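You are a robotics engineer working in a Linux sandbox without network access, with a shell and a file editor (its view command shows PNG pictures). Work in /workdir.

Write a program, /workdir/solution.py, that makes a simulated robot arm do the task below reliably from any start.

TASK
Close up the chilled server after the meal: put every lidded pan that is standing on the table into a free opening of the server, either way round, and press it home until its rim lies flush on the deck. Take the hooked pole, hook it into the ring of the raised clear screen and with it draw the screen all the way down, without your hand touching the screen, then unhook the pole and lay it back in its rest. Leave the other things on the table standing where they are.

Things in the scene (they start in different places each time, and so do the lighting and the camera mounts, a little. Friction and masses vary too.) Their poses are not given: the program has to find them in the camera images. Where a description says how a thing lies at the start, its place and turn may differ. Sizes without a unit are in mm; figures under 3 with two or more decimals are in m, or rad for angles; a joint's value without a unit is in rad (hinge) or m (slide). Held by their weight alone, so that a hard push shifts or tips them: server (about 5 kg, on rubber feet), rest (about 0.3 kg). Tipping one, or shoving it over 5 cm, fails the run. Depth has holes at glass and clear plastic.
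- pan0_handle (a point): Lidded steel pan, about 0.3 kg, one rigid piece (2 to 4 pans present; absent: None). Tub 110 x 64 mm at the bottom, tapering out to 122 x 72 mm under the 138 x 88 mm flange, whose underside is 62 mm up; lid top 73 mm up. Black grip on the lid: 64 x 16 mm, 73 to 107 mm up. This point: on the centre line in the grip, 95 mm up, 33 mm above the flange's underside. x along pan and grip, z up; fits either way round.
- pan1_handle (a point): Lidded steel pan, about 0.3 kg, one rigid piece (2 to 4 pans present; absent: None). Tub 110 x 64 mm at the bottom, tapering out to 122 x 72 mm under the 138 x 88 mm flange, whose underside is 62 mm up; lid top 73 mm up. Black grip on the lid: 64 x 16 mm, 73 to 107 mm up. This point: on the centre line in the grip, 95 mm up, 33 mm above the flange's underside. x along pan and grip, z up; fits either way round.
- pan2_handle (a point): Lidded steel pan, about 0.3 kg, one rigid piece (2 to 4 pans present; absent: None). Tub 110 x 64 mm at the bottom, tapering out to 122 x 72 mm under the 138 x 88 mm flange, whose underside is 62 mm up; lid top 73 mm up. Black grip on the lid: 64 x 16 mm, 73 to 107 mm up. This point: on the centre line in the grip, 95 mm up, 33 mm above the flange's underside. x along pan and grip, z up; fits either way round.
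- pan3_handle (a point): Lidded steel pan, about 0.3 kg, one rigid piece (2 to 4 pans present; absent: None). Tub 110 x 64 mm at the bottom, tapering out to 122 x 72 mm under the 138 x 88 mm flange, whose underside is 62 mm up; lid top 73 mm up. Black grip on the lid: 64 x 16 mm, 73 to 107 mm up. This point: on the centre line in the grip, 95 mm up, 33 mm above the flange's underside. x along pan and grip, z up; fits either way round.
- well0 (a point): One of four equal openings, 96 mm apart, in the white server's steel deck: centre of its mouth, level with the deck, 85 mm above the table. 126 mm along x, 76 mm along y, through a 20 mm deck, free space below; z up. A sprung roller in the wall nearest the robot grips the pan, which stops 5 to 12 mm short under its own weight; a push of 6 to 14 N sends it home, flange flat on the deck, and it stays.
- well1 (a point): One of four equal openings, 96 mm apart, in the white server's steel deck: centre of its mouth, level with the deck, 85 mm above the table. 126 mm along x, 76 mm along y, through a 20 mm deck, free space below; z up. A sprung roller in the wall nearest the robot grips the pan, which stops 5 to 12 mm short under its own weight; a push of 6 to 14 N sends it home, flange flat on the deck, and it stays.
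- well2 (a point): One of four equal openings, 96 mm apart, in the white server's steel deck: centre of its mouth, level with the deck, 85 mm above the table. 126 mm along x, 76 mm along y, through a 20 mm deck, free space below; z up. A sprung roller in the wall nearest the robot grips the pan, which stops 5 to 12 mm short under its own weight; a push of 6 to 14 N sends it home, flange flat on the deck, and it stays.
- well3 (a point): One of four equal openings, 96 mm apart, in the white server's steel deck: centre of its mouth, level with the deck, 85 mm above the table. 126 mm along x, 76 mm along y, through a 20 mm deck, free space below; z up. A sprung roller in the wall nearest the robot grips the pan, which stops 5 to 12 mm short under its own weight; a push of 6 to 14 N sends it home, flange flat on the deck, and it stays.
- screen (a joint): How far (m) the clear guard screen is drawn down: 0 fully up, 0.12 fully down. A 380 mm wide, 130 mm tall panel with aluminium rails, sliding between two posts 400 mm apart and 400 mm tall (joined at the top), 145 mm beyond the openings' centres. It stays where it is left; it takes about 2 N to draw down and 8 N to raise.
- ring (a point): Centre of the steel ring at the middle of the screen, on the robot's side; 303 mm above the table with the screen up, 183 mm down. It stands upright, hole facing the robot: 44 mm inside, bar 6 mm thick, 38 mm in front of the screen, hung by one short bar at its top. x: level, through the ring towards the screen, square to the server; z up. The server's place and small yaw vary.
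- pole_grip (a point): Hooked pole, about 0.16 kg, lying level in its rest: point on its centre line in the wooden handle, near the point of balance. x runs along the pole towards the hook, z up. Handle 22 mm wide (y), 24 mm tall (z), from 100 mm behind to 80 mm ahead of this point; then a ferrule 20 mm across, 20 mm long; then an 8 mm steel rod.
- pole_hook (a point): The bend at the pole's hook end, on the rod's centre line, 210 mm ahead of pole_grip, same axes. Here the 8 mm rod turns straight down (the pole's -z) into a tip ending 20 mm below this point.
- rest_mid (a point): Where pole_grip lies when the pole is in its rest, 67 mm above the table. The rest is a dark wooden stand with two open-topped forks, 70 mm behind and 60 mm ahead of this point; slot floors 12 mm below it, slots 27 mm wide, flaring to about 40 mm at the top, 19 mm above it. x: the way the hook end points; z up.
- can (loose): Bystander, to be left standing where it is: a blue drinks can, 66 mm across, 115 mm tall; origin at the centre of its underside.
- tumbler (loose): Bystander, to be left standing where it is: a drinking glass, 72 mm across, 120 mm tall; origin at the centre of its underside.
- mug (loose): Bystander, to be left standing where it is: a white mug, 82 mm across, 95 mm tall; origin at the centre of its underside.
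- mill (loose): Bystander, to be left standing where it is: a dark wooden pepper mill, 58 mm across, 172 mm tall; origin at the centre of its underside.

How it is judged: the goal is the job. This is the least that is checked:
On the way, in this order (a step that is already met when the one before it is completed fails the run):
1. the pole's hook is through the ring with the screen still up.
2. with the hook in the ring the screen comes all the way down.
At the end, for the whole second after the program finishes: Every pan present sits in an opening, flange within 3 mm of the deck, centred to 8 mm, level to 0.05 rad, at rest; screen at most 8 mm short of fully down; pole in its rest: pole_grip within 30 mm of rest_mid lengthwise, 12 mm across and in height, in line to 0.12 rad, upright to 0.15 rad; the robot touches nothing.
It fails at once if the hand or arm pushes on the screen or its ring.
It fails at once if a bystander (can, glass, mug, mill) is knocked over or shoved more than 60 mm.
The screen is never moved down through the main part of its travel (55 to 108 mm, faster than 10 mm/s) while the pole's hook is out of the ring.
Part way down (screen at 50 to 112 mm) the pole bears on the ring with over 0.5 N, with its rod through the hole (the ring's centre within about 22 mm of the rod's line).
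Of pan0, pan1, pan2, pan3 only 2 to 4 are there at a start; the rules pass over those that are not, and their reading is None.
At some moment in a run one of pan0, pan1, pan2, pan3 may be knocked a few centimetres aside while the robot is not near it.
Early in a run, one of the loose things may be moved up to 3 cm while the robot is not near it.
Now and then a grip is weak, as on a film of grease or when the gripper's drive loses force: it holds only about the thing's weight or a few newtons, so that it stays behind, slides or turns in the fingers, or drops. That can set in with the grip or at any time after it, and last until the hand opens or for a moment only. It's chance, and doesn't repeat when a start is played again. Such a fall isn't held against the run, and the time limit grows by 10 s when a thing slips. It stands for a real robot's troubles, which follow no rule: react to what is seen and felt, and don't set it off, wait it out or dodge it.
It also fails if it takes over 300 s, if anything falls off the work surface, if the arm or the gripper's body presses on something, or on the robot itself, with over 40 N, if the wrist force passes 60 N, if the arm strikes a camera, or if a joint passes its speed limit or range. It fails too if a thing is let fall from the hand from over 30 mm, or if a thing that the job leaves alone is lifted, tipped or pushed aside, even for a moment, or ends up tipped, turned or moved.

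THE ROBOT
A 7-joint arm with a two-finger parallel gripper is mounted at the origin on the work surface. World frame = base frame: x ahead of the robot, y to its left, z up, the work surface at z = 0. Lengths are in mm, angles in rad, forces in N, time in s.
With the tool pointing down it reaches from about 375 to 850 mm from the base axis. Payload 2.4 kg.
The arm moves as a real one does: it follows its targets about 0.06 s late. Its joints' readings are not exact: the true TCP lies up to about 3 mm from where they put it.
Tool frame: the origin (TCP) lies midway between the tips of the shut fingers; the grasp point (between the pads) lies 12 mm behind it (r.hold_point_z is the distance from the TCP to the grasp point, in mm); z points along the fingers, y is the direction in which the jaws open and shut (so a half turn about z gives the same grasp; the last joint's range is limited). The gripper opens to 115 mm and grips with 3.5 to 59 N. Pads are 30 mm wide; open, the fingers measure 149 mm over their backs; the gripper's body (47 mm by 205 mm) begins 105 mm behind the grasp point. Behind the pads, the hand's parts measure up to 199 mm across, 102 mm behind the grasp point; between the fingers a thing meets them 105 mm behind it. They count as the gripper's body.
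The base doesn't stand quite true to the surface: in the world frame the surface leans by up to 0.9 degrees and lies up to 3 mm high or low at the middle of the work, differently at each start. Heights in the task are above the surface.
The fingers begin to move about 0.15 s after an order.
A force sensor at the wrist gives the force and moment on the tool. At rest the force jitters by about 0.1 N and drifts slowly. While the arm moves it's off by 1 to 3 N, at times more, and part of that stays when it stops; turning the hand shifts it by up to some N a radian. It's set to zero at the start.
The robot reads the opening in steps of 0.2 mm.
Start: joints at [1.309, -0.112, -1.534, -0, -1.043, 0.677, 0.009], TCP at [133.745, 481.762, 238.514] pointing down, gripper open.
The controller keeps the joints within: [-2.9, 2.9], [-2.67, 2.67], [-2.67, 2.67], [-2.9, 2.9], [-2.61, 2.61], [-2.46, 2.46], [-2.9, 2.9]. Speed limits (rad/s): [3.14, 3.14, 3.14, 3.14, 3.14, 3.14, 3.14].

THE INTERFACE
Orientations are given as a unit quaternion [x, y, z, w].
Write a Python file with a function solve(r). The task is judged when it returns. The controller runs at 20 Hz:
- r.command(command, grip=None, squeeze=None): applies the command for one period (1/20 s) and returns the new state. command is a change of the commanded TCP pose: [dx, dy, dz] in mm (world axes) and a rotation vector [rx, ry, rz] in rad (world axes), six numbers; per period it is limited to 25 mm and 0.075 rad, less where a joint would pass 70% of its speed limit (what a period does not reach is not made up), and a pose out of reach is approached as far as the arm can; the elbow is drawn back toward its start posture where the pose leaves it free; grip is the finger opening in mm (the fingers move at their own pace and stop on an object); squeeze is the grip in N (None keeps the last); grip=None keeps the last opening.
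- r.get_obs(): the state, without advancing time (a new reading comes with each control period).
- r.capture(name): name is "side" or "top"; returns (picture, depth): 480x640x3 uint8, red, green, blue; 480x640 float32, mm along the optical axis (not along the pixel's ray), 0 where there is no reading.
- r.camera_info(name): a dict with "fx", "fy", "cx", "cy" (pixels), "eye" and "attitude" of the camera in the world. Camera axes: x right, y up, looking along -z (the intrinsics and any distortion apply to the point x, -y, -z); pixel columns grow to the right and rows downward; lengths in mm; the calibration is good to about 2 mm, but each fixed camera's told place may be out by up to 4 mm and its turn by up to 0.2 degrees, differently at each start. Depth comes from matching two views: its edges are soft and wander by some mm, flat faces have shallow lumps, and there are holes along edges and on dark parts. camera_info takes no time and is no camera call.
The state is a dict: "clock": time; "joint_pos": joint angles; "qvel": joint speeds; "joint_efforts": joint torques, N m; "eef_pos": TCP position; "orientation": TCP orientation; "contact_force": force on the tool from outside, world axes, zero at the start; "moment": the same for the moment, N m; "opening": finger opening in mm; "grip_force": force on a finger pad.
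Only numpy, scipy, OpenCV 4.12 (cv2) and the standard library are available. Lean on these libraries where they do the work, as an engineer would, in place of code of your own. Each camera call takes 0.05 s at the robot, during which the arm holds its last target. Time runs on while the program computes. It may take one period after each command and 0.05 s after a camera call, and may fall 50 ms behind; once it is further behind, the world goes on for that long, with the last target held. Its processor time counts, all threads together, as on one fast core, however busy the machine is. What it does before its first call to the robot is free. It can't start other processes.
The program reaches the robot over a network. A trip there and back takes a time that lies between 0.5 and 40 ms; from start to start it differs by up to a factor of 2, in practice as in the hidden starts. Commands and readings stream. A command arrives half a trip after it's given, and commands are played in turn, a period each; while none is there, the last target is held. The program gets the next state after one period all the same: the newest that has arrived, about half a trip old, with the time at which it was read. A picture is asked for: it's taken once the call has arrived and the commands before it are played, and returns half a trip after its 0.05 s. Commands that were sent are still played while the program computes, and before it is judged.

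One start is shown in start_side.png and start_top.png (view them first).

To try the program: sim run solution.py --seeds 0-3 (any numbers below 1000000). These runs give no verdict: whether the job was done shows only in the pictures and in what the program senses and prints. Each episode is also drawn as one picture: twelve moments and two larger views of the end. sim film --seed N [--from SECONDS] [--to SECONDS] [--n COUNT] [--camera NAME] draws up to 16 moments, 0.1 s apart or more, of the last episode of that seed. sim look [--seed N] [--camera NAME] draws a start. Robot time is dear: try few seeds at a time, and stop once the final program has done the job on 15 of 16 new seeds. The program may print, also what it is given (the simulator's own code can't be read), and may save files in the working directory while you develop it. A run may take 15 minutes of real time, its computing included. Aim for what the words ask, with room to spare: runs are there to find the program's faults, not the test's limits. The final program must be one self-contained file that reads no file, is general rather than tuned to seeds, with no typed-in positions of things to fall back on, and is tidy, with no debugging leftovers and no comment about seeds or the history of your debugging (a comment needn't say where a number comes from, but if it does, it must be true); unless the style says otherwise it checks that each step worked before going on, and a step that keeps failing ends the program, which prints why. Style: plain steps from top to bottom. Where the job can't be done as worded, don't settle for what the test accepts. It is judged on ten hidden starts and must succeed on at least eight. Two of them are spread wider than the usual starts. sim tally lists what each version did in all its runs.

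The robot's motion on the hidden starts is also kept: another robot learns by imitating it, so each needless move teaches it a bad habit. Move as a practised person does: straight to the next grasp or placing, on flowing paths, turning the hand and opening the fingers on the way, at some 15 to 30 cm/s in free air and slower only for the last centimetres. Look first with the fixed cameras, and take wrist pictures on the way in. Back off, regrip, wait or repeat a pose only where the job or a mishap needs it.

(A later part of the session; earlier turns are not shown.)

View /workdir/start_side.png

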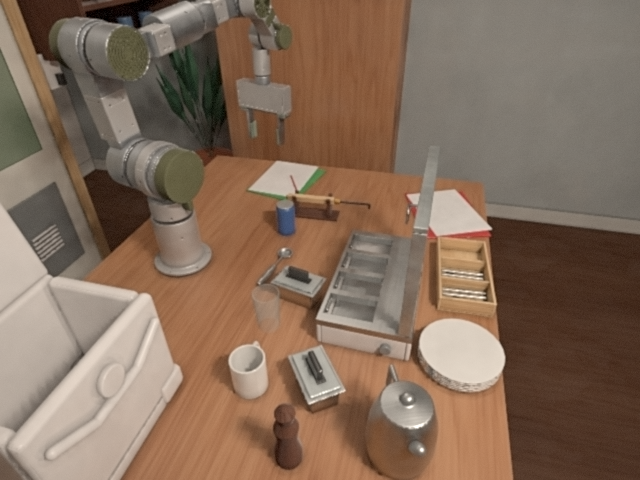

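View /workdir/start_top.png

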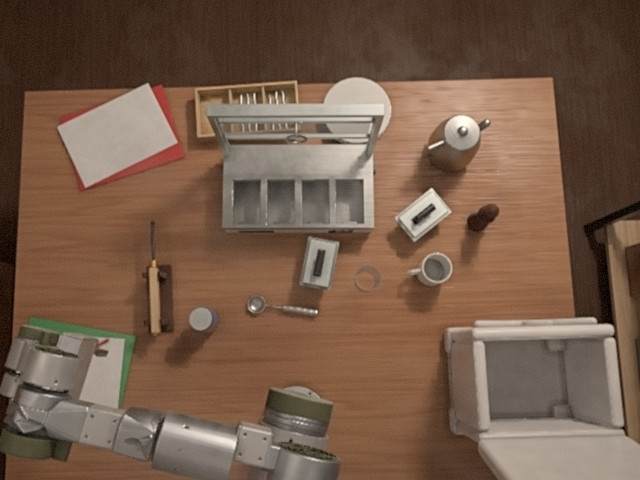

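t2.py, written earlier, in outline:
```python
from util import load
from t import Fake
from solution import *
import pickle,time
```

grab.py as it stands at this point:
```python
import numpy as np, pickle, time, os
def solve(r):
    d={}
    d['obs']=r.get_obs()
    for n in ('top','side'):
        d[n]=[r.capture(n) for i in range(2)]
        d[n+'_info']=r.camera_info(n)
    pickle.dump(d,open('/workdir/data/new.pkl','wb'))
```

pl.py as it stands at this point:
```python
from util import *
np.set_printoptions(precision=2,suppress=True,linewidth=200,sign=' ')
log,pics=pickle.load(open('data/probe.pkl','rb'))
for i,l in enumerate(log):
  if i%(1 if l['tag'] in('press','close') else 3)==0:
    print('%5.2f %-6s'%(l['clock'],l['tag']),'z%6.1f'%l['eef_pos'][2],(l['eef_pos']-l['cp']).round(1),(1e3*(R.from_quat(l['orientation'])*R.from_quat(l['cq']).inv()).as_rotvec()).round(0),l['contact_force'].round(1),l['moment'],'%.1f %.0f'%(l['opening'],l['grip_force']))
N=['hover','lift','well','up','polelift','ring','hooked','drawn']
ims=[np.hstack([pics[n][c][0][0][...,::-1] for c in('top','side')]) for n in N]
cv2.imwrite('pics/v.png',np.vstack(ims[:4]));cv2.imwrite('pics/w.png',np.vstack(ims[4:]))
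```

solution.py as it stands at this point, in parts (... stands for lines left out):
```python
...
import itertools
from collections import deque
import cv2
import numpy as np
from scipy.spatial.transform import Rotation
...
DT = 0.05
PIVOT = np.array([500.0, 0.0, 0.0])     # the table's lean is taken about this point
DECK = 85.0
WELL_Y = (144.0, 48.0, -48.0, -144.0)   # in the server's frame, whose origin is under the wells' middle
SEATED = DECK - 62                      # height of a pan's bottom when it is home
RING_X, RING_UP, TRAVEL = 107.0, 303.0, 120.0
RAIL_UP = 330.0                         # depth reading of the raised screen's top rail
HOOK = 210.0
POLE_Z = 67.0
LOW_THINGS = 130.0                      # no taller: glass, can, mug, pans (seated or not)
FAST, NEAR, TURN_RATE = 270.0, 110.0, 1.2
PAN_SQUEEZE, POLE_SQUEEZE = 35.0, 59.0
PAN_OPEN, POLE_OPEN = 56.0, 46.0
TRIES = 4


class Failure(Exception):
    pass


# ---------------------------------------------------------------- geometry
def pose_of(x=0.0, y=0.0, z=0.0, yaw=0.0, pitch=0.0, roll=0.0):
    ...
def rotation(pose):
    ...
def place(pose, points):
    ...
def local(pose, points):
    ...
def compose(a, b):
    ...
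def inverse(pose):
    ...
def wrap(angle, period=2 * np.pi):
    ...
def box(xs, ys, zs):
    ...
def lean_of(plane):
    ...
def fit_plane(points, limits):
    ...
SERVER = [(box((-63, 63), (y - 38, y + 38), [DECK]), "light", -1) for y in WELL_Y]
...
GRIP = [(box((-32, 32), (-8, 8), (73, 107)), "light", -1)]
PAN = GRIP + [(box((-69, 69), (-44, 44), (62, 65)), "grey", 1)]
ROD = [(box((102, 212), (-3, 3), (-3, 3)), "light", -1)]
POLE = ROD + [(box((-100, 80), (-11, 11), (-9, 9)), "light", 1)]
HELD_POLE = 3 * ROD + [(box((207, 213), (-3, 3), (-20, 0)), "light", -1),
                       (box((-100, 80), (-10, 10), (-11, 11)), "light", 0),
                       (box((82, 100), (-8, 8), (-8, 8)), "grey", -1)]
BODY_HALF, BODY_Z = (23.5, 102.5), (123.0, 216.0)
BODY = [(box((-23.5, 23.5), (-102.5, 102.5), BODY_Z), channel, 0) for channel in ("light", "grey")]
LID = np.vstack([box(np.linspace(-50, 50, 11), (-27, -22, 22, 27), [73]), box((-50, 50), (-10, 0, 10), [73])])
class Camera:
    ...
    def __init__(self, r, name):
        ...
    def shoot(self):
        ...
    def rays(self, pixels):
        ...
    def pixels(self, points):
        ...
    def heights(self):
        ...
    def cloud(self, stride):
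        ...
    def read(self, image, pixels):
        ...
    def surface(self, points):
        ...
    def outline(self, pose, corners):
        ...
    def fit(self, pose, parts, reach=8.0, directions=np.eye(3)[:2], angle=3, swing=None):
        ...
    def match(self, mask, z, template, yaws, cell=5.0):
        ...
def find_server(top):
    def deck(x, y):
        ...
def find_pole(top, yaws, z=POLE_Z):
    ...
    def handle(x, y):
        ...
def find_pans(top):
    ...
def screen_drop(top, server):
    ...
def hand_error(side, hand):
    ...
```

```bash
cd /workdir; python3 - <<'E'
s=open('part1.py').read()
def rep(a,b):
    global s
    assert s.count(a)==1,a
    s=s.replace(a,b)
rep('''PAN_OPEN, POLE_OPEN = 56.0, 46.0
TRIES = 4
''','''PAN_OPEN, POLE_OPEN = 48.0, 42.0
PRESS = 23.0                            # on the wrist, so the pan's weight is 3 N of it
INNER_REACH = 385.0
SENSOR_Z = 225.0                        # the force sensor's height above the TCP
SIDE_BIAS = np.array([0.0, 3.4, 0.0])   # the side camera puts things a little too near itself
TOOL = Rotation.from_rotvec([0, np.pi, 0])
TRIES = 5
''')
a=s.index('        seen = find_pans(top)');b=s.index('        points = top.cloud(3)')
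s=s[:a]+'''        def in_view(pan):
            return not top.hidden(place(pan, LID)).any()

        def nearby(pan, others, reach=70):
            return any(np.linalg.norm(pan[:2] - other[:2]) < reach for other in others)

        def lid_is_there(pan):
            return np.sum(np.abs(local(pan, top.surface(place(pan, LID)))[:, 2] - 73) < 15) > 0.6 * len(LID)

        seen = [pan for pan in find_pans(top) if in_view(pan) or not nearby(pan, self.pans + [hand])]
        seen = [pan for pan in seen if self.well_under(pan) not in self.filled or in_view(pan) and pan[2] > SEATED + 9]
        self.pans = seen + [pan for pan in self.pans if not nearby(pan, seen) and (not in_view(pan) or lid_is_there(pan))]

'''+s[b:]
a=s.index('def pick_up');b=s.index('def carry')
s=s[:a]+'''def touch_guard(arm, limit):
    """A guard that trips when the hand is pushed up by more than `limit` newtons."""
    rest_force = arm.force
    return lambda: "touched" if arm.force[2] - rest_force[2] > limit else None


def come_down(arm, legs, grasp, squeeze):
    """Run these legs, come down on a thing and start closing. False if the fingers land on something."""
    arm.squeeze = squeeze
    return not arm.move(legs + [(raised(grasp, grasp[2] + 30), 0.7 * FAST), (grasp, NEAR)], touch_guard(arm, 8), close=True)


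'''+s[b:]
rep('''        rest_force = arm.force
        arm.move([(start, 70.0)], lambda: "touched" if arm.force[2] - rest_force[2] > 6 else None)
''','''        arm.move([(start, 70.0)], touch_guard(arm, 6))
''')
rep('''    return hold if pick_up(arm, grasp, 16, PAN_SQUEEZE) else None
''','''    if come_down(arm, [], grasp, PAN_SQUEEZE):
        scene.look(arm.target)
        if arm.gripped(16):
            return pan, hold
    return pan, None
''')
rep("Returns the hand's pose on it, or None.",'\n    Returns where it stood, and the hand\'s pose on it or None.')
rep("            moment = arm_moment = arm.moment - rest_moment + np.cross(arm_length, arm.force - rest_force)\n","            moment = arm.moment - rest_moment + np.cross(lever, force)\n            arm.halt(gently=False)\n")
rep("            arm.halt(gently=False)\n            arm_length =","            lever =")
s=s[:s.index('def put_pans_in')]+'''def put_pan_in(arm, scene, pan, k):
    """One go at a pan. True if it is home in well k; if not, it has been looked for again."""
    in_well = scene.well_under(pan) == k
    scene.pans = [other for other in scene.pans if other is not pan]
    pan, hold = take_pan(arm, scene, pan)
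    if hold is None:
        trouble = "weak" if abs(arm.state["opening"] - 16) < 4 else "missed"
    elif in_well:
        trouble = None if lower_into_well(arm, hold) == "home" else "stuck"
    else:
        goal = compose(scene.well(k), hold)
        trouble = carry(arm, scene, raised(goal, DECK + 24 + hold[2]), place(inverse(hold), PAN_BULK), 16)
        if trouble == "bumped":
            raise Failure("the pan ran into something on its way")
        if trouble == "lost" and np.linalg.norm((arm.pose - compose(pan, hold))[:2]) < 15:
            trouble = "stayed behind"
        if not trouble:
            scene.top.shoot()
            scene.check_server()
            trouble = seat_pan(arm, scene, k, hold)

    arm.opening = PAN_OPEN
    if not trouble:
        scene.filled.add(k)
        arm.step(raised(arm.target, arm.target[2] + 3), free=False)
        scene.look(arm.target)
        arm.release(PAN_OPEN)
        return True
    print("pan:", trouble)
    arm.release(PAN_OPEN)
    if trouble in ("weak", "stayed behind"):
        scene.pans.append(pan)
        return False
    spot, expected = arm.target, len(scene.pans) + 1
    for swing in (1, -1):
        survey(arm, scene, spot, swing)
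        if len(scene.pans) >= expected:
            return False
    raise Failure("a pan is no longer standing anywhere in view")


def put_pans_in(arm, scene):
    mishaps = 0
    while scene.pans:
        mishaps = 0 if put_pan_in(arm, scene, *next_pan(scene, arm.target)) else mishaps + 1
        if mishaps == TRIES:
            raise Failure("a pan could not be put home")


# ---------------------------------------------------------------- the screen

POLE_HOLD = pose_of(z=16)               # the pole in the hand's frame, as it is gripped
THREADED, IN_FRONT = 19.0, -25.0        # the hook's bend beyond the ring's plane
CENTRED, BEARING = 8.0, -18.0           # the rod above the ring's centre: hook in mid hole; rod on the ring


def at_ring(scene, held, reach, rod_z):
    """The hand's pose with the pole level and square to the server, pointing at the ring."""
    return compose(compose(scene.server, pose_of(RING_X + reach - HOOK, 0, rod_z)), inverse(held))


def take_pole(arm, scene):
    """Take the pole from its rest and bring the hook in front of the ring."""
    grasp = compose(scene.pole, inverse(POLE_HOLD))
    for _ in range(TRIES):
        arm.opening = POLE_OPEN
        over_rest = np.linalg.norm((arm.target - grasp)[:2]) < 15
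        legs = [] if over_rest else route(scene, arm.target, raised(grasp, LOW_THINGS))
        trouble = "missed"
        if come_down(arm, legs, grasp, POLE_SQUEEZE) and arm.gripped(22):
            scene.pole_untouched = False
            goal = at_ring(scene, POLE_HOLD, IN_FRONT, RING_UP - scene.drop() + CENTRED)
            trouble = carry(arm, scene, goal, place(POLE_HOLD, POLE_BULK), 22)
            if not trouble:
                return
            if trouble == "bumped":
                raise Failure("the pole ran into something on its way")
        elif abs(arm.state["opening"] - 22) < 4:
            trouble = "weak"
        print("pole:", trouble)
        arm.release(POLE_OPEN)
        if trouble != "weak":
            survey(arm, scene, arm.target, 1)
            scene.pole = find_pole(scene.top, scene.pole[3] + np.arange(-0.3, 0.31, 0.075))
            if scene.pole is None:
                raise Failure("the pole has fallen")
            grasp = compose(scene.pole, inverse(POLE_HOLD))
    raise Failure("the pole could not be taken from its rest")


def pass_ring(arm, scene, held, rod_z, start, end):
    """Move the hook through the ring's hole, in or out; if it catches, try higher and lower.
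    Returns the rod's height at which it went through."""
    way = np.sign(end - start)
    for offset in (0, 7, -7, 13, -13):
        rest_force = arm.force

        def caught():
            push = rotation(scene.server).inv().apply(arm.force - rest_force)[0]
            return "caught" if -way * push > 3.5 else None

        legs = [(at_ring(scene, held, reach, rod_z + offset), speed)
                for reach, speed in ((start, 70.0), (8 * way, 40.0), (end, 80.0))]
        if not arm.move(legs, caught):
            return rod_z + offset
        print("the hook caught on the ring")
        arm.move([(at_ring(scene, held, start, rod_z + offset), 60.0)])
        arm.settle()
    raise Failure("the hook does not pass through the ring")


def pull_down(arm, scene, held):
    """Bear on the ring until the screen's end stop is felt. Returns the rod's height there,
    or None if the pull broke off. The load is read from the wrist's moment."""
    first = RING_UP - scene.drop() + BEARING
    last = RING_UP - TRAVEL + BEARING
    rest_moment, loads, slack, speed = arm.moment, [], 0, 0.0
    while True:
        rod_z = place(compose(arm.pose, held), [HOOK - THREADED, 0, 0])[2]
        load = -rotation(scene.server).inv().apply(arm.moment - rest_moment)[1] * 1000 / (HOOK - THREADED)
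        sliding = np.median(loads) if len(loads) > 3 else 2.5
        if rod_z < last + 12 and load > sliding + 1.2:
            return rod_z
        slack = slack + 1 if rod_z < first - 10 and load < 0.6 else 0
        if arm.grip_trouble(22) or slack == 3 or load > 8 or compose(arm.target, held)[2] < last - 14:
            return None
        if load > 0.6:
            loads.append(load)
        wanted = 25 if rod_z < last + 18 else 85 if loads else 55
        speed += np.clip(wanted - speed, -20, 20)
        arm.step(arm.target - pose_of(z=speed * DT), free=False)


def draw_screen(arm, scene, held):
    """Hook the ring, draw the screen and unhook. Returns how the pole then lies in the hand,
    and whether the screen is down."""
    rod_z = pass_ring(arm, scene, held, RING_UP - scene.drop() + CENTRED, IN_FRONT, THREADED)
    for pulls_left in (1, 0):
        stop = pull_down(arm, scene, held)
        if stop is not None:
            arm.move([(at_ring(scene, held, THREADED, stop - BEARING + CENTRED), NEAR)])
        scene.look(arm.target)
        before, held = held, pole_in_hand(scene.side, arm.pose, held)
        down = scene.drop() > TRAVEL - (10 if stop is not None else 3)
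        rod_z = RING_UP - (TRAVEL if down else scene.drop()) + CENTRED
        if down and stop is not None and held is before:
            rod_z = stop - BEARING + CENTRED
        if not down:
            print("pole: the pull broke off")
        if arm.grip_trouble(22) == "lost":
            raise Failure("the pole has fallen")
        if down or arm.grip_trouble(22) or not pulls_left or not usable(held):
            break
        arm.move([(at_ring(scene, held, THREADED, rod_z), 70.0)])
        arm.settle()
    pass_ring(arm, scene, held, rod_z, THREADED, IN_FRONT)
    return held, down


def usable(held):
    return abs(held[4]) < 0.4 and held[2] > 2


def lay_pole_back(arm, scene, held):
    """Lay the pole where it was taken from. The hand makes up for a turn in the fingers as far
    as it safely can; the forks do the rest against a light grip."""
    made_up = np.r_[held[:4], np.clip(held[4], -0.5, 0.5), 0]
    goal = compose(scene.pole, inverse(made_up))
    legs = route(scene, arm.target, raised(goal, goal[2] + 45), place(held, POLE_BULK))
    if made_up[4] != held[4]:
        legs = legs[:-1]
    touched = touch_guard(arm, 7)
    trouble = arm.move(legs, lambda: "lost" if arm.grip_trouble(22) == "lost" else None) if made_up[4] != held[4] else None
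    if made_up[4] != held[4]:
        arm.squeeze, legs = 10.0, []
    trouble = trouble or arm.move(legs + [(raised(goal, goal[2] + 12), 80.0), (raised(goal, goal[2] - 1), 45.0)],
                                  lambda: "lost" if arm.grip_trouble(22) == "lost" else touched())
    if arm.pose[2] > goal[2] + 16:
        raise Failure("the pole has fallen" if trouble == "lost" else "the pole does not go into its rest")
    arm.release(POLE_OPEN)


def close_screen(arm, scene):
    for _ in range(TRIES):
        take_pole(arm, scene)
        held, down = pole_in_hand(scene.side, arm.target, POLE_HOLD), False
        if arm.grip_trouble(22) or not usable(held):
            print("pole: slipping")
        else:
            held, down = draw_screen(arm, scene, held)
        lay_pole_back(arm, scene, held)
        if down:
            return
    raise Failure("the screen could not be drawn down")


# ---------------------------------------------------------------- the job

def solve(r):
    try:
        scene = Scene(r)
        arm = Arm(r, scene.lean, scene.shift)
        scene.update(arm.pose)
        if not scene.drops:
            raise Failure("the screen is not in view")

        put_pans_in(arm, scene)
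        close_screen(arm, scene)

        arm.move([(raised(arm.target, LOW_THINGS + 30), 0.7 * FAST)])
        scene.look(arm.target)
        if scene.pans:
            put_pans_in(arm, scene)
            arm.move([(raised(arm.target, LOW_THINGS + 30), 0.7 * FAST)])
        print("done:", len(scene.filled), "pans home, screen down, pole in its rest")
    except Failure as failure:
        print("stopped:", failure)
'''
rep('''def survey(arm, scene, spot):
    """Swing the arm off the top camera's view of a spot, and look."""
    bearing = np.arctan2(spot[1], spot[0])
    bearing += 0.75 if bearing < 0.25 else -0.75
    arm.opening = PAN_OPEN
''','''def survey(arm, scene, spot, swing):
    """Swing the arm off the top camera's view of a spot (to the nearer side, or with swing -1
    to the other), and look."""
    bearing = np.arctan2(spot[1], spot[0])
    bearing = np.clip(bearing + swing * (0.75 if bearing < 0.25 else -0.75), -0.65, 1.3)
''')
rep('''True if it went home."""
    offset''','''Returns what went wrong, if anything."""
    offset''')
rep('''            return result == "home"''','''            return None if result == "home" else result''')
rep('''np.abs(side).max()))
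    return False''','''np.abs(side).max()))
    raise Failure("a pan does not go into its opening")''')
open('solution.py','w').write(s)
E
cat > devtail.py <<'E'

# ---- development harness
import pickle, os, sys, traceback, builtins, time
_solve = solve
def solve(r):
    LOG=[];PICS=[];G=globals()
    class W:
        hold_point_z=r.hold_point_z
        def get_obs(s): return r.get_obs()
        def camera_info(s,n): return r.camera_info(n)
        def capture(s,n):
            x=r.capture(n);PICS.append((n,x,r.get_obs(),sys._getframe(2).f_code.co_name));return x
        def command(s,c,grip=None,squeeze=None):
            if 'FAULT' in G: grip,squeeze=G['FAULT'](r,grip,squeeze,sys._getframe(1))
            o=r.command(c,grip=grip,squeeze=squeeze);f=sys._getframe(1);a=f.f_locals['self'];nm=[]
            while f and f.f_code.co_name!='solve': nm.append(f.f_code.co_name);f=f.f_back
            LOG.append(dict(o,target=a.target,pose=a.pose,tag=[n for n in nm if n not in('step','move','w')][0] if len(nm)>2 else 'end',sq=squeeze,grip=grip));return o
    np.set_printoptions(precision=2,suppress=True,linewidth=200)
    def pr(*a): builtins.print('%.1f'%r.get_obs()['clock'],*a)
    G['print']=pr
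    def wrapf(n,show):
        f=G[n]
        def w(*a,**k):
            x=f(*a,**k);t=show(x,*a)
            if t is not None: pr(n,t)
            return x
        G[n]=w
    S={}
    wrapf('lower_into_well',lambda x,arm,hold:(x,(compose(arm.pose,inverse(hold))[:3]-min((S['s'].well(k)[:3] for k in range(4)),key=lambda w:np.linalg.norm(w-arm.pose[:3]))).round(1)))
    wrapf('pole_in_hand',lambda x,*a:x[[0,2,4]])
    wrapf('pull_down',lambda x,arm,sc,h:(x and round(x-165,1),'drop before %.1f'%sc.drop()))
    wrapf('next_pan',lambda x,sc,h:S.update(s=sc))
    cs=Scene.check_server
    def c2(s):
        a=s.server;cs(s)
        if s.server is not a: pr('SERVER MOVED',s.server-a)
    Scene.check_server=c2
    up=Scene.update
    def u2(s,h):
        a=s.pole;up(s,h)
        if s.pole is not a: pr('POLE MOVED',s.pole-a)
    Scene.update=u2
    try: _solve(W())
    except Exception: traceback.print_exc(file=sys.stdout)
    weak=[l for a,l in zip(LOG,LOG[1:]) if l['grip']==0 and l['grip_force']<.55*l['sq']<a['grip_force']]
    pr('weak onsets',[(round(l['clock'],1),l['tag']) for l in weak])
    pickle.dump((LOG,PICS,{n:r.camera_info(n) for n in('top','side')}),open('/workdir/data/new.pkl','wb'))
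E
cat > dev.sh <<'E'
#!/bin/bash
cat solution.py devtail.py $EXTRA > dev.py
for s in "$@"; do sim run dev.py --seeds $s | grep -v '^1 run\|printed:' | sed 's/(forces smoothed.*limit)//'; mv data/new.pkl data/r$s.pkl; done
E
chmod +x dev.sh; ./dev.sh 1 2
```

```text
seed 1: ran (41.05 s, 0.7 s of it while the program computed)
  peaks : {'wrist_N': 27.94, 'joint_speed': 0.32}
    9.6 lower_into_well ('home', array([-1.9,  0.1, -2.5]))
    16.8 lower_into_well ('home', array([-2.1, -0.4, -4.8]))
    24.6 lower_into_well ('home', array([-0.4,  0.1, -5.2]))
    30.1 pole_in_hand [-1.88 23.69  0.02]
    33.8 pull_down (np.float64(-4.5), 'drop before 13.3')
    34.5 pole_in_hand [-1.88 23.69  0.02]
    39.6 done: 3 pans home, screen down, pole in its rest
    39.6 weak onsets []
seed 1 drawn, picture: /workdir/pics/film_48_1.png
seed 2: ran (39.49 s, 0.6 s of it while the program computed)
  peaks : {'wrist_N': 28.62, 'joint_speed': 0.5}
    7.9 lower_into_well ('home', array([-1.5, -0.2,  0.2]))
    15.5 lower_into_well ('home', array([-2.1, -2.2, -5.2]))
    23.3 lower_into_well ('home', array([-2.7, -0.6, -6.2]))
    28.4 pole_in_hand [-8.55 22.09  0.01]
    32.1 pull_down (np.float64(-4.8), 'drop before 16.5')
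    32.8 pole_in_hand [-15.98   6.62  -0.06]
    38.1 done: 3 pans home, screen down, pole in its rest
    38.1 weak onsets []
seed 2 drawn, picture: /workdir/pics/film_49_2.png
```

View /workdir/pics/film_49_2.png

```bash
cd /workdir; cat > lg.py <<'E'
import pickle,sys,numpy as np
np.set_printoptions(precision=1,suppress=True,linewidth=200)
L,P,I=pickle.load(open(f'data/r{sys.argv[1]}.pkl','rb'));a,b,k=float(sys.argv[2]),float(sys.argv[3]),int(sys.argv[4])
for l in [l for l in L if a<=l['clock']<=b][::k]:
    print('%.2f %s'%(l['clock'],l['tag'][:8]),*l['pose'][:3].round(1),'|',*(l['pose']-l['target'])[:3].round(1),'|F',*l['contact_force'].round(1),'|M',*l['moment'].round(2),'|%.1f %.0f'%(l['opening'],l['grip_force']))
E
python3 lg.py 2 8 17 2;python3 lg.py 2 29 33 2
cat > pv.py <<'E'
from t2 import *
import sys
from solution import Scene,to_table
class Rep:
    def __init__(s,P,I): s.P=P;s.I=I;s.cur={}
    def camera_info(s,n): return s.I[n]
    def capture(s,n): return s.cur.get(n) or [p for p in s.P if p[0]==n][0][1]
    def get_obs(s): return s.P[1][2]
def each(seeds):
  for sd in seeds:
    L,P,I=pickle.load(open(f'data/r{sd}.pkl','rb'));r=Rep(P,I);sc=Scene(r)
    for n,x,o,who in P:
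        if who=='pole_in_hand':
            r.cur['side']=x;yield sd,sc,o,x
if __name__=='__main__':
  out=[]
  for sd,sc,o,x in each(sys.argv[1:]):
    side=sc.side;h=to_table(o,sc.lean,sc.shift);held=pole_in_hand(side,h,POLE_HOLD);hs,_=find_hand(side,h)
    a,b=np.meshgrid(np.arange(-130,270,1/1.5),np.arange(230,-70,-1/1.5))
    im=cv2.remap(x[0],side.pixels(place(hs,np.stack([a,0*a,b],-1))).astype('f4'),None,cv2.INTER_CUBIC)[...,::-1].copy()
    for q in place(held,[[-100,0,0],[0,0,0],[80,0,0],[100,0,0],[150,0,0],[210,0,0],[210,0,-20]]): cv2.circle(im,(int((q[0]+130)*1.5),int((230-q[2])*1.5)),2,(0,255,0),-1)
    cv2.putText(im,'%s %.1f'%(sd,o['clock']),(5,20),0,.6,(0,0,255),2);out.append(im);print(sd,(hs-h)[:3],held[[0,2]],'%.3f'%held[4])
  out+=[0*im]*(-len(out)%3)
  cv2.imwrite('pics/v.png',np.vstack([np.hstack(out[i:i+3]) for i in range(0,len(out),3)]))
E
python3 pv.py 1 2
```

View /workdir/pics/v.png

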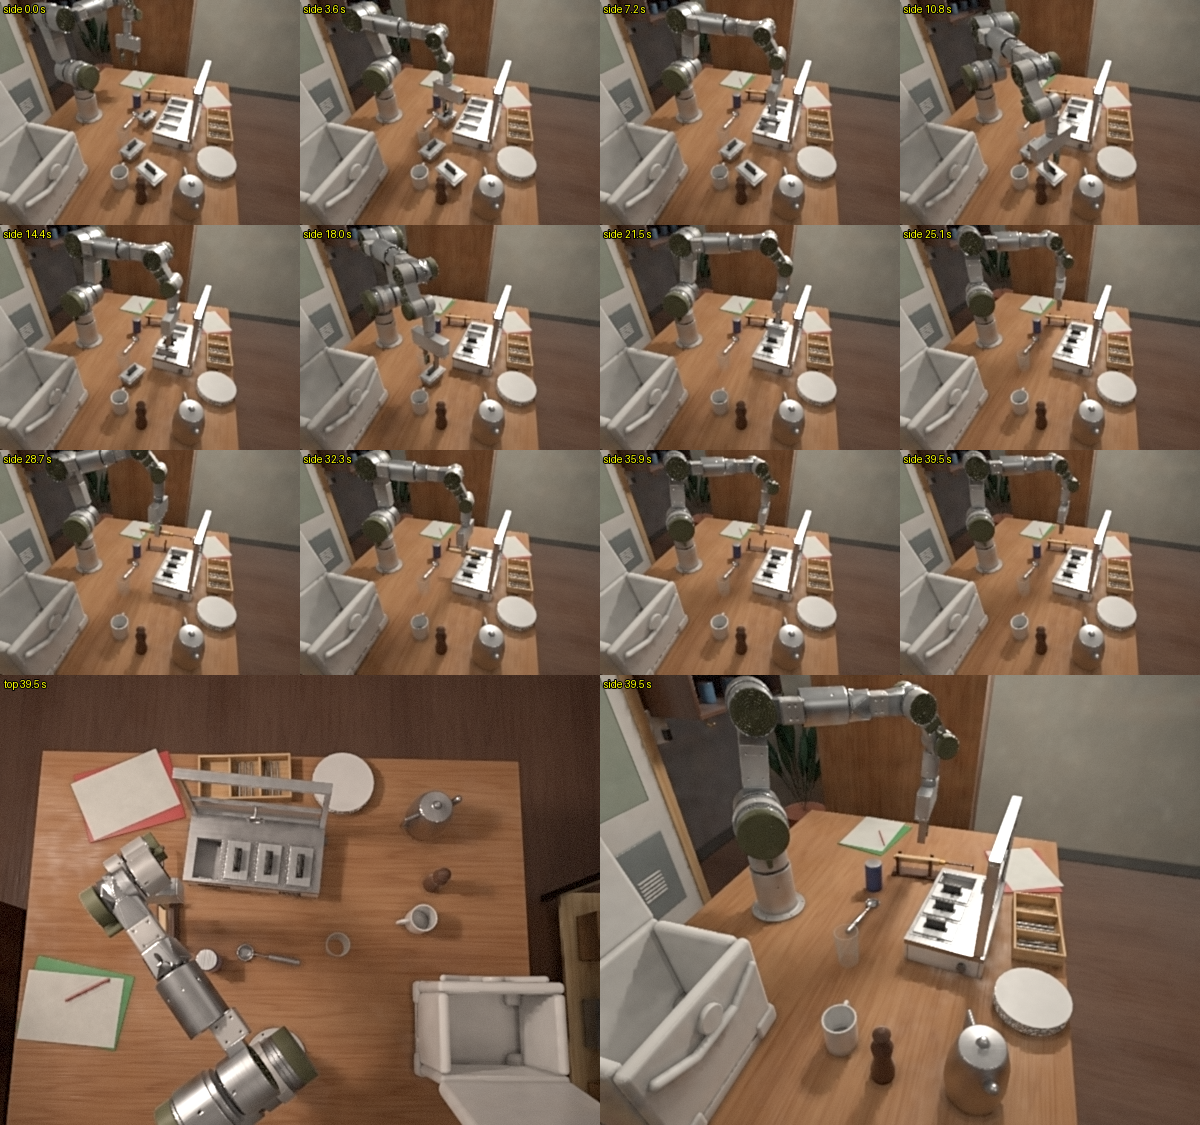

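```text
8.12 hold 593.7 32.1 106.2 | -0.3 2.2 -0.5 |F 1.6 -1.0 0.7 |M -0.2 -0.16 0.0 |19.3 0
8.22 hold 593.6 35.0 101.3 | -0.4 5.1 -5.4 |F -1.6 -0.6 -0.5 |M -0.07 0.11 0.01 |30.3 0
8.32 travel 597.2 34.5 104.2 | 3.1 4.6 -5.1 |F -1.7 -0.4 -0.2 |M -0.07 0.16 0.01 |42.5 0
8.43 travel 594.3 35.1 101.6 | 0.3 5.7 -20.8 |F 0.5 -0.8 -2.6 |M -0.06 -0.04 -0.01 |47.3 0
8.53 travel 589.7 33.2 109.3 | -3.9 10.7 -31.5 |F -0.6 0.2 -2.0 |M 0.02 0.11 0.0 |47.9 0
8.62 travel 593.8 27.5 133.6 | 1.4 24.2 -17.4 |F 0.8 1.4 1.2 |M 0.12 -0.09 0.01 |48.0 0
8.72 travel 599.1 9.9 153.5 | 8.4 32.7 -1.5 |F 1.7 0.0 -0.3 |M -0.0 -0.02 0.0 |48.0 0
8.82 travel 594.5 -17.4 156.5 | 5.5 32.1 -1.7 |F -1.1 -1.1 -0.8 |M -0.08 0.04 0.01 |48.0 0
8.93 travel 589.6 -45.4 156.8 | 2.3 30.9 -4.1 |F -1.0 0.1 -1.2 |M -0.06 0.04 0.01 |48.0 0
9.03 travel 587.8 -72.7 160.9 | 2.2 30.4 -2.3 |F -1.1 -1.0 -0.5 |M -0.06 0.02 0.01 |48.0 0
9.12 travel 586.7 -100.0 166.1 | 2.9 30.0 1.4 |F 0.3 -1.1 -0.0 |M -0.06 -0.01 -0.0 |48.0 0
9.22 travel 583.5 -127.0 167.5 | 1.3 29.9 1.9 |F 0.1 -0.2 -2.0 |M -0.06 0.05 0.01 |48.0 0
9.32 travel 580.7 -154.0 167.2 | 0.2 29.9 1.5 |F 0.3 -0.1 -0.4 |M -0.07 0.01 0.0 |48.0 0
9.43 travel 579.2 -181.3 166.9 | 0.5 29.5 1.8 |F -0.1 0.4 0.3 |M -0.07 0.0 0.01 |48.0 0
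9.53 travel 577.7 -208.5 166.1 | 0.7 29.2 2.4 |F -0.7 -0.9 -1.2 |M -0.07 0.01 0.01 |48.0 0
9.62 travel 576.1 -235.7 164.6 | 0.8 28.9 2.9 |F -0.8 -1.0 -0.0 |M -0.06 0.01 0.0 |48.0 0
9.72 travel 574.4 -262.8 162.4 | 0.8 28.6 3.3 |F 0.1 -1.1 -0.4 |M -0.07 0.01 0.01 |48.0 0
9.82 travel 572.7 -289.8 159.6 | 0.7 28.4 3.6 |F 0.1 -1.1 -1.0 |M -0.06 0.02 0.01 |48.0 0
9.93 travel 571.1 -316.4 156.3 | 0.9 28.3 3.9 |F -1.2 -1.1 -0.2 |M -0.06 0.0 0.01 |48.0 0
10.03 travel 569.5 -343.1 152.7 | 0.7 23.5 5.3 |F -0.8 0.1 0.6 |M -0.12 0.01 0.0 |48.0 0
10.12 travel 568.0 -368.1 147.9 | -0.2 9.0 5.6 |F -0.6 -2.8 -0.2 |M -0.27 0.03 0.0 |48.0 0
10.22 travel 566.7 -382.2 140.7 | -1.4 -3.6 0.6 |F -0.6 -2.0 -1.0 |M -0.2 0.01 -0.01 |48.0 0
10.40 come_dow 566.7 -381.2 135.1 | -1.4 -2.6 -4.6 |F -0.3 -1.1 0.9 |M -0.14 -0.04 -0.0 |48.0 0
10.50 come_dow 568.7 -381.9 136.8 | 0.6 -3.3 2.2 |F -0.9 -0.3 -0.5 |M -0.07 0.04 0.0 |48.0 0
10.60 come_dow 569.1 -379.8 134.0 | 1.0 -1.2 12.3 |F -0.1 -0.5 1.2 |M -0.09 -0.04 0.0 |48.0 0
10.70 come_dow 571.3 -379.6 125.3 | 3.3 -0.9 17.9 |F -0.2 0.9 0.2 |M -0.05 0.03 -0.0 |48.0 0
10.80 come_dow 569.8 -377.6 109.5 | 1.7 1.0 13.7 |F -0.8 -0.4 -0.6 |M -0.05 0.02 0.01 |48.0 0
10.90 come_dow 567.6 -376.3 94.1 | -0.5 2.3 6.9 |F -0.6 -0.3 -0.2 |M -0.06 0.03 0.0 |48.0 0
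11.00 come_dow 567.6 -377.5 84.3 | -0.5 1.1 0.8 |F -0.4 -0.4 -1.0 |M -0.07 -0.0 0.01 |47.1 0
11.10 come_dow 567.6 -378.1 79.1 | -0.5 0.5 -3.9 |F -0.7 -0.1 -0.9 |M -0.05 0.02 0.0 |37.5 0
11.33 carry 567.8 -379.2 79.2 | -0.3 -0.6 -4.0 |F -0.9 -0.6 -1.5 |M -0.26 0.11 0.01 |15.9 35
11.43 carry 567.9 -379.1 79.2 | -0.2 -0.5 -5.8 |F -0.5 -0.1 -0.6 |M -0.12 0.08 0.01 |15.9 35
11.53 carry 567.9 -379.1 79.2 | -0.2 -0.5 -12.2 |F 0.1 -1.2 -4.7 |M -0.19 -0.1 0.0 |15.9 35
11.63 carry 566.4 -377.9 80.9 | -1.7 0.7 -25.4 |F -1.6 1.0 -6.9 |M 0.08 0.16 0.01 |15.9 35
11.73 carry 564.5 -376.4 94.6 | -3.5 2.3 -35.2 |F -0.6 0.6 -5.3 |M -0.07 0.03 0.0 |15.9 35
11.83 carry 568.9 -378.8 121.4 | 0.8 -0.1 -35.3 |F -0.0 -1.4 -3.3 |M -0.1 -0.02 0.01 |15.9 35
11.93 carry 571.6 -380.0 152.3 | 3.6 -1.4 -31.4 |F 0.3 -0.5 -2.4 |M -0.1 -0.03 0.01 |15.9 35
12.03 carry 571.3 -379.3 180.1 | 3.2 -2.2 -29.2 |F -0.7 -0.3 -3.8 |M -0.05 0.04 0.01 |15.9 35
12.13 carry 570.3 -378.2 206.2 | 1.5 -11.3 -21.4 |F 0.4 -1.3 -3.5 |M -0.21 -0.03 -0.0 |15.9 35
12.23 carry 569.3 -375.3 227.9 | -0.8 -30.2 -7.9 |F 0.0 -4.7 -2.6 |M -0.52 0.14 -0.0 |15.9 35
12.33 carry 570.0 -355.5 239.1 | -1.7 -36.8 -0.6 |F 0.3 -0.2 -2.2 |M -0.05 0.0 0.0 |15.9 35
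12.43 carry 570.9 -324.1 242.9 | -2.4 -32.2 0.1 |F -0.2 0.2 -3.9 |M -0.03 -0.01 0.0 |15.9 35
12.53 carry 572.2 -296.5 243.9 | -2.7 -31.5 -1.1 |F -0.4 -0.9 -4.8 |M -0.08 0.03 0.0 |15.9 35
12.63 carry 574.3 -269.1 246.1 | -2.1 -31.0 -0.1 |F -0.4 -1.2 -3.1 |M -0.07 0.0 0.01 |15.9 35
12.73 carry 576.4 -242.1 247.8 | -1.7 -30.9 1.4 |F 0.7 -0.7 -3.2 |M -0.08 0.01 0.0 |15.9 35
12.83 carry 578.1 -214.8 248.0 | -1.6 -30.5 2.5 |F 0.0 0.6 -3.0 |M -0.07 0.01 0.0 |15.9 35
12.93 carry 579.7 -187.6 246.9 | -1.6 -30.2 3.5 |F -0.5 -0.3 -3.6 |M -0.07 0.01 0.0 |15.9 35
13.03 carry 581.3 -160.4 244.9 | -1.6 -29.8 4.3 |F -0.6 -0.3 -3.5 |M -0.08 0.01 0.01 |15.9 35
13.13 carry 582.9 -133.3 242.0 | -1.6 -29.4 4.9 |F -0.1 0.0 -3.4 |M -0.07 0.01 0.01 |15.9 35
13.23 carry 584.4 -106.2 238.3 | -1.5 -26.4 6.6 |F 0.1 0.1 -3.6 |M -0.02 0.02 0.0 |15.9 35
13.33 carry 586.1 -79.9 233.8 | -0.5 -13.7 13.4 |F 0.2 2.1 -3.0 |M 0.23 -0.06 0.0 |15.9 35
13.43 carry 587.2 -61.8 225.0 | 0.4 1.6 20.3 |F -0.2 2.5 -3.2 |M 0.26 -0.03 -0.0 |15.9 35
13.53 carry 585.9 -59.5 207.6 | -0.9 3.9 13.1 |F -0.5 -1.0 -4.6 |M -0.22 0.03 0.0 |15.9 35
13.63 carry 584.2 -62.1 190.8 | -2.6 1.3 -1.3 |F -0.6 0.3 -5.8 |M 0.07 0.06 0.0 |15.9 35
13.81 lower_in 583.9 -62.4 184.6 | -3.0 0.9 -6.2 |F 0.3 -0.5 -2.7 |M -0.09 -0.11 -0.0 |15.9 35
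13.91 lower_in 586.4 -64.3 185.4 | -0.4 -0.9 -0.3 |F -1.4 -0.1 -3.3 |M -0.03 0.17 0.0 |15.9 35
14.01 lower_in 588.5 -64.9 183.4 | 1.6 -1.6 2.6 |F 0.3 -0.9 -3.1 |M -0.08 -0.16 0.0 |15.9 35
14.11 lower_in 588.1 -65.0 177.1 | 1.2 -1.6 1.3 |F -0.2 -0.5 -3.9 |M -0.04 0.09 0.0 |15.9 35
14.21 lower_in 586.3 -65.0 170.5 | -0.5 -1.6 -0.2 |F -0.6 -0.4 -3.9 |M -0.06 -0.0 0.01 |15.9 35
14.31 lower_in 587.1 -65.1 165.6 | 0.2 -1.7 -0.1 |F 0.2 -0.0 -3.9 |M -0.07 -0.01 0.0 |15.9 35
14.41 lower_in 587.0 -65.2 160.7 | 0.1 -1.8 2.9 |F -0.4 -0.6 -3.1 |M -0.05 0.04 -0.0 |15.9 35
14.51 lower_in 587.6 -65.4 154.3 | 0.8 -2.0 5.0 |F 0.0 -0.6 -3.7 |M -0.06 -0.08 0.01 |15.9 35
14.61 lower_in 586.9 -65.4 144.7 | -0.0 -2.0 4.0 |F -0.7 -0.1 -3.9 |M -0.05 0.06 0.0 |15.9 35
14.71 lower_in 586.2 -65.1 135.6 | -0.7 -1.7 3.3 |F 0.0 0.1 -3.8 |M -0.05 -0.01 0.0 |15.9 35
14.81 lower_in 586.8 -65.3 127.5 | -0.0 -2.0 3.7 |F -0.3 -0.3 -3.7 |M -0.06 -0.01 0.01 |15.9 35
14.91 lower_in 586.6 -65.4 119.1 | -0.3 -2.0 1.5 |F -1.8 -0.3 0.3 |M -0.01 0.22 0.29 |15.9 35
15.01 lower_in 586.2 -65.4 111.8 | -0.7 -2.1 -2.6 |F -1.8 -0.5 0.1 |M -0.05 0.19 0.31 |15.9 35
15.11 lower_in 586.0 -65.4 109.0 | -0.9 -2.0 -2.4 |F -3.8 -0.0 2.1 |M 0.01 0.61 0.38 |15.9 35
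15.21 lower_in 585.8 -65.4 106.5 | -1.0 -2.0 -1.9 |F -3.6 0.3 1.8 |M 0.06 0.71 0.41 |15.9 35
15.31 lower_in 585.4 -65.4 103.1 | -1.2 -2.0 -2.4 |F -4.6 0.0 2.9 |M 0.09 0.87 0.44 |15.9 35
15.41 lower_in 585.2 -65.4 100.9 | -1.0 -2.0 -2.3 |F -8.2 0.4 16.9 |M 0.15 1.52 0.45 |15.9 35
15.51 lower_in 585.2 -65.4 100.9 | -0.4 -2.0 -2.0 |F -9.5 0.9 24.4 |M 0.27 1.83 0.47 |15.9 35
15.68 hold 585.2 -65.4 100.8 | -0.4 -2.0 -5.0 |F -9.4 1.0 26.3 |M 0.33 1.87 0.46 |15.9 35
15.78 hold 588.9 -65.8 98.6 | 3.3 -2.4 -7.2 |F -0.7 -0.3 -2.3 |M -0.08 0.04 0.0 |23.6 0
15.88 travel 587.1 -65.5 97.5 | 1.5 -2.1 -8.8 |F 2.4 -0.3 1.4 |M -0.06 -0.26 0.0 |35.3 0
15.98 travel 587.3 -65.5 98.0 | 1.7 -2.2 -15.6 |F 0.9 -0.8 -2.2 |M -0.06 -0.1 0.0 |45.7 0
16.08 travel 581.5 -64.2 99.7 | -2.9 0.6 -31.5 |F -1.4 0.4 -2.7 |M -0.03 0.08 -0.01 |47.7 0
16.18 travel 581.1 -63.7 118.4 | 2.6 8.4 -28.0 |F -0.2 0.8 0.4 |M 0.03 -0.07 -0.02 |48.0 0
16.28 travel 585.7 -66.3 143.7 | 18.3 19.4 -8.6 |F 1.1 0.7 1.2 |M 0.03 -0.07 -0.01 |48.0 0
16.38 travel 577.6 -79.3 154.6 | 22.8 22.0 -0.4 |F 0.2 -1.1 1.5 |M -0.06 -0.01 0.0 |48.0 0
16.48 travel 561.9 -95.1 157.0 | 19.6 21.8 -0.4 |F -0.7 -1.2 -0.8 |M -0.06 0.06 0.0 |48.0 0
16.58 travel 547.5 -110.3 157.2 | 17.8 22.1 -1.8 |F 0.1 -0.9 -0.7 |M -0.06 0.01 0.0 |48.0 0
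16.68 travel 535.3 -125.9 159.0 | 18.2 22.0 -1.1 |F -1.2 -0.2 -0.9 |M -0.06 0.01 0.0 |48.0 0
16.78 travel 522.9 -141.5 160.3 | 18.4 22.0 -0.0 |F -1.1 -0.9 -0.7 |M -0.06 0.02 0.0 |48.0 0
16.88 travel 510.5 -157.0 160.8 | 18.6 22.0 0.9 |F -0.3 -0.9 0.6 |M -0.06 0.02 -0.0 |48.0 0
16.98 travel 498.0 -172.5 160.4 | 18.6 22.1 1.8 |F -0.1 -0.5 -1.2 |M -0.06 0.01 0.01 |48.0 0
29.03 pass_rin 489.2 90.7 267.5 | -4.9 1.7 -5.1 |F -0.2 -0.5 -2.2 |M -0.04 -0.02 0.0 |21.7 58
29.13 pass_rin 494.2 89.5 270.6 | -3.8 0.9 -2.0 |F -0.3 -0.5 -1.7 |M -0.07 0.04 0.0 |21.7 58
29.23 pass_rin 498.4 88.3 272.4 | -3.6 -0.0 -0.2 |F -0.5 -0.7 -1.2 |M -0.07 0.03 0.01 |21.7 58
29.33 pass_rin 502.3 87.4 272.6 | -3.7 -0.6 0.0 |F -0.3 -0.3 -2.0 |M -0.07 0.03 0.0 |21.7 58
29.43 pass_rin 506.2 86.8 272.4 | -4.0 -0.8 -0.1 |F -0.4 -0.4 -2.0 |M -0.05 0.02 0.0 |21.7 58
29.53 pass_rin 510.3 86.5 272.5 | -5.3 -0.7 -0.0 |F -0.4 -0.1 -1.8 |M -0.05 0.06 0.0 |21.7 58
29.63 pass_rin 515.3 86.2 272.9 | -5.7 -0.5 0.3 |F -0.5 -0.9 -1.8 |M -0.06 0.03 -0.0 |21.7 58
29.73 pass_rin 521.5 85.8 272.7 | -2.2 -0.7 0.1 |F 0.0 -0.2 -1.8 |M -0.07 -0.04 0.01 |21.7 58
29.83 pass_rin 525.0 85.4 272.0 | 0.9 -1.0 -0.6 |F -0.4 -0.5 -2.2 |M -0.07 -0.0 0.0 |21.7 58
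29.93 pull_dow 525.1 85.5 272.1 | 1.0 -1.0 2.6 |F -0.9 -0.6 -2.0 |M -0.05 0.03 0.01 |21.7 58
30.03 pull_dow 525.4 86.0 272.2 | 1.4 -0.5 8.2 |F -0.7 -0.9 -0.9 |M -0.08 0.04 0.01 |21.7 58
30.13 pull_dow 526.1 86.2 268.1 | 2.1 -0.3 9.6 |F -0.2 -0.4 -2.0 |M -0.04 -0.01 0.0 |21.7 58
30.23 pull_dow 524.5 86.1 259.8 | 0.5 -0.3 6.8 |F -1.0 -0.1 -1.9 |M -0.05 0.06 0.01 |21.7 58
30.33 pull_dow 524.8 86.1 254.0 | 0.8 -0.3 6.4 |F -0.4 -0.6 -1.5 |M -0.06 0.01 -0.0 |21.7 58
30.43 pull_dow 524.8 86.0 248.1 | 0.8 -0.4 6.1 |F -1.0 -0.7 -0.8 |M -0.12 -0.17 -0.04 |21.7 58
30.53 pull_dow 525.5 85.9 243.3 | 1.5 -0.6 9.2 |F -1.0 -0.6 0.4 |M -0.2 -0.19 -0.1 |21.7 58
30.63 pull_dow 526.2 86.0 237.3 | 2.2 -0.5 11.8 |F -0.8 -1.0 0.1 |M -0.18 -0.35 -0.07 |21.7 58
30.73 pull_dow 526.0 85.8 228.2 | 1.9 -0.6 11.1 |F -0.4 -0.9 0.2 |M -0.18 -0.32 -0.07 |21.7 58
30.83 pull_dow 525.5 85.7 220.3 | 1.5 -0.8 11.7 |F -0.8 -1.0 0.2 |M -0.16 -0.31 -0.08 |21.7 58
30.93 pull_dow 525.6 85.8 212.6 | 1.5 -0.7 12.6 |F -1.0 -1.1 0.6 |M -0.16 -0.25 -0.07 |21.7 58
31.03 pull_dow 525.6 85.7 204.4 | 1.6 -0.7 12.8 |F -0.5 -1.2 -0.1 |M -0.25 -0.31 -0.14 |21.7 58
31.13 pull_dow 525.5 85.9 194.8 | 1.5 -0.5 11.8 |F -0.4 -1.7 -0.2 |M -0.28 -0.36 -0.16 |21.7 58
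31.23 pull_dow 525.3 86.2 185.6 | 1.3 -0.3 11.1 |F -0.0 -1.8 -0.1 |M -0.28 -0.34 -0.16 |21.7 58
31.33 pull_dow 525.1 86.4 176.8 | 1.1 -0.1 10.8 |F 0.1 -2.0 0.3 |M -0.28 -0.33 -0.16 |21.7 58
31.43 pull_dow 525.0 86.5 168.2 | 1.0 0.1 10.6 |F 0.0 -1.8 0.4 |M -0.29 -0.33 -0.16 |21.7 58
31.53 pull_dow 525.0 86.6 159.6 | 0.9 0.1 9.5 |F -0.7 -1.5 0.1 |M -0.29 -0.34 -0.16 |21.7 58
31.63 pull_dow 524.8 86.6 151.2 | 0.8 0.2 4.7 |F -0.1 -1.1 -1.0 |M -0.18 -0.33 -0.08 |21.7 58
31.73 pull_dow 523.9 86.6 146.1 | -0.2 0.2 2.0 |F -1.0 -0.9 -0.3 |M -0.16 -0.14 -0.07 |21.7 58
31.83 pull_dow 524.4 86.7 144.8 | 0.3 0.3 3.2 |F -0.4 -1.0 -0.1 |M -0.18 -0.2 -0.08 |21.7 58
31.93 pull_dow 525.2 86.8 142.9 | 1.1 0.4 3.8 |F -0.7 -0.8 -0.3 |M -0.17 -0.23 -0.08 |21.7 58
32.03 pull_dow 525.1 86.8 140.1 | 1.1 0.4 3.6 |F -1.4 -0.5 0.8 |M -0.18 -0.34 -0.07 |21.7 58
32.13 draw_scr 525.7 86.8 137.9 | 1.7 0.4 2.4 |F -2.1 -1.4 3.9 |M -0.34 -0.66 -0.18 |21.7 59
32.23 draw_scr 526.4 86.7 136.5 | 2.4 0.3 -2.0 |F -0.9 -1.6 3.6 |M -0.39 -0.87 -0.19 |21.7 59
32.33 draw_scr 526.4 86.6 136.9 | 2.4 0.2 -9.6 |F 1.5 -1.1 2.5 |M -0.39 -1.23 -0.22 |21.7 59
32.43 draw_scr 524.1 86.5 138.6 | 0.1 0.0 -17.9 |F -1.7 -0.3 -3.1 |M -0.05 0.15 0.02 |21.7 59
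32.53 draw_scr 518.0 86.2 148.4 | -6.0 -0.2 -14.2 |F -0.7 -0.4 -1.6 |M -0.09 0.04 0.01 |21.7 59
32.63 draw_scr 524.0 87.2 160.3 | -0.0 0.8 -3.9 |F 0.1 -0.3 -0.6 |M -0.02 -0.06 0.01 |21.7 59
32.88 pass_rin 525.5 87.5 164.5 | 1.4 1.1 0.1 |F -0.2 -0.3 -1.6 |M -0.06 -0.03 0.01 |21.7 59
32.98 pass_rin 523.8 87.3 163.9 | -0.9 1.0 -2.2 |F -1.0 -0.3 -3.1 |M -0.06 0.08 0.01 |21.7 59
1 [-0.7  0.7  2.2] [ 0. 16.] 0.000
1 [-0.5  1.5  3. ] [-1.8 21.1] 0.007
2 [2.3 0.8 0.5] [-8.3 21.7] 0.015
2 [4.2 2.3 2.8] [-9.9  6. ] -0.066
```

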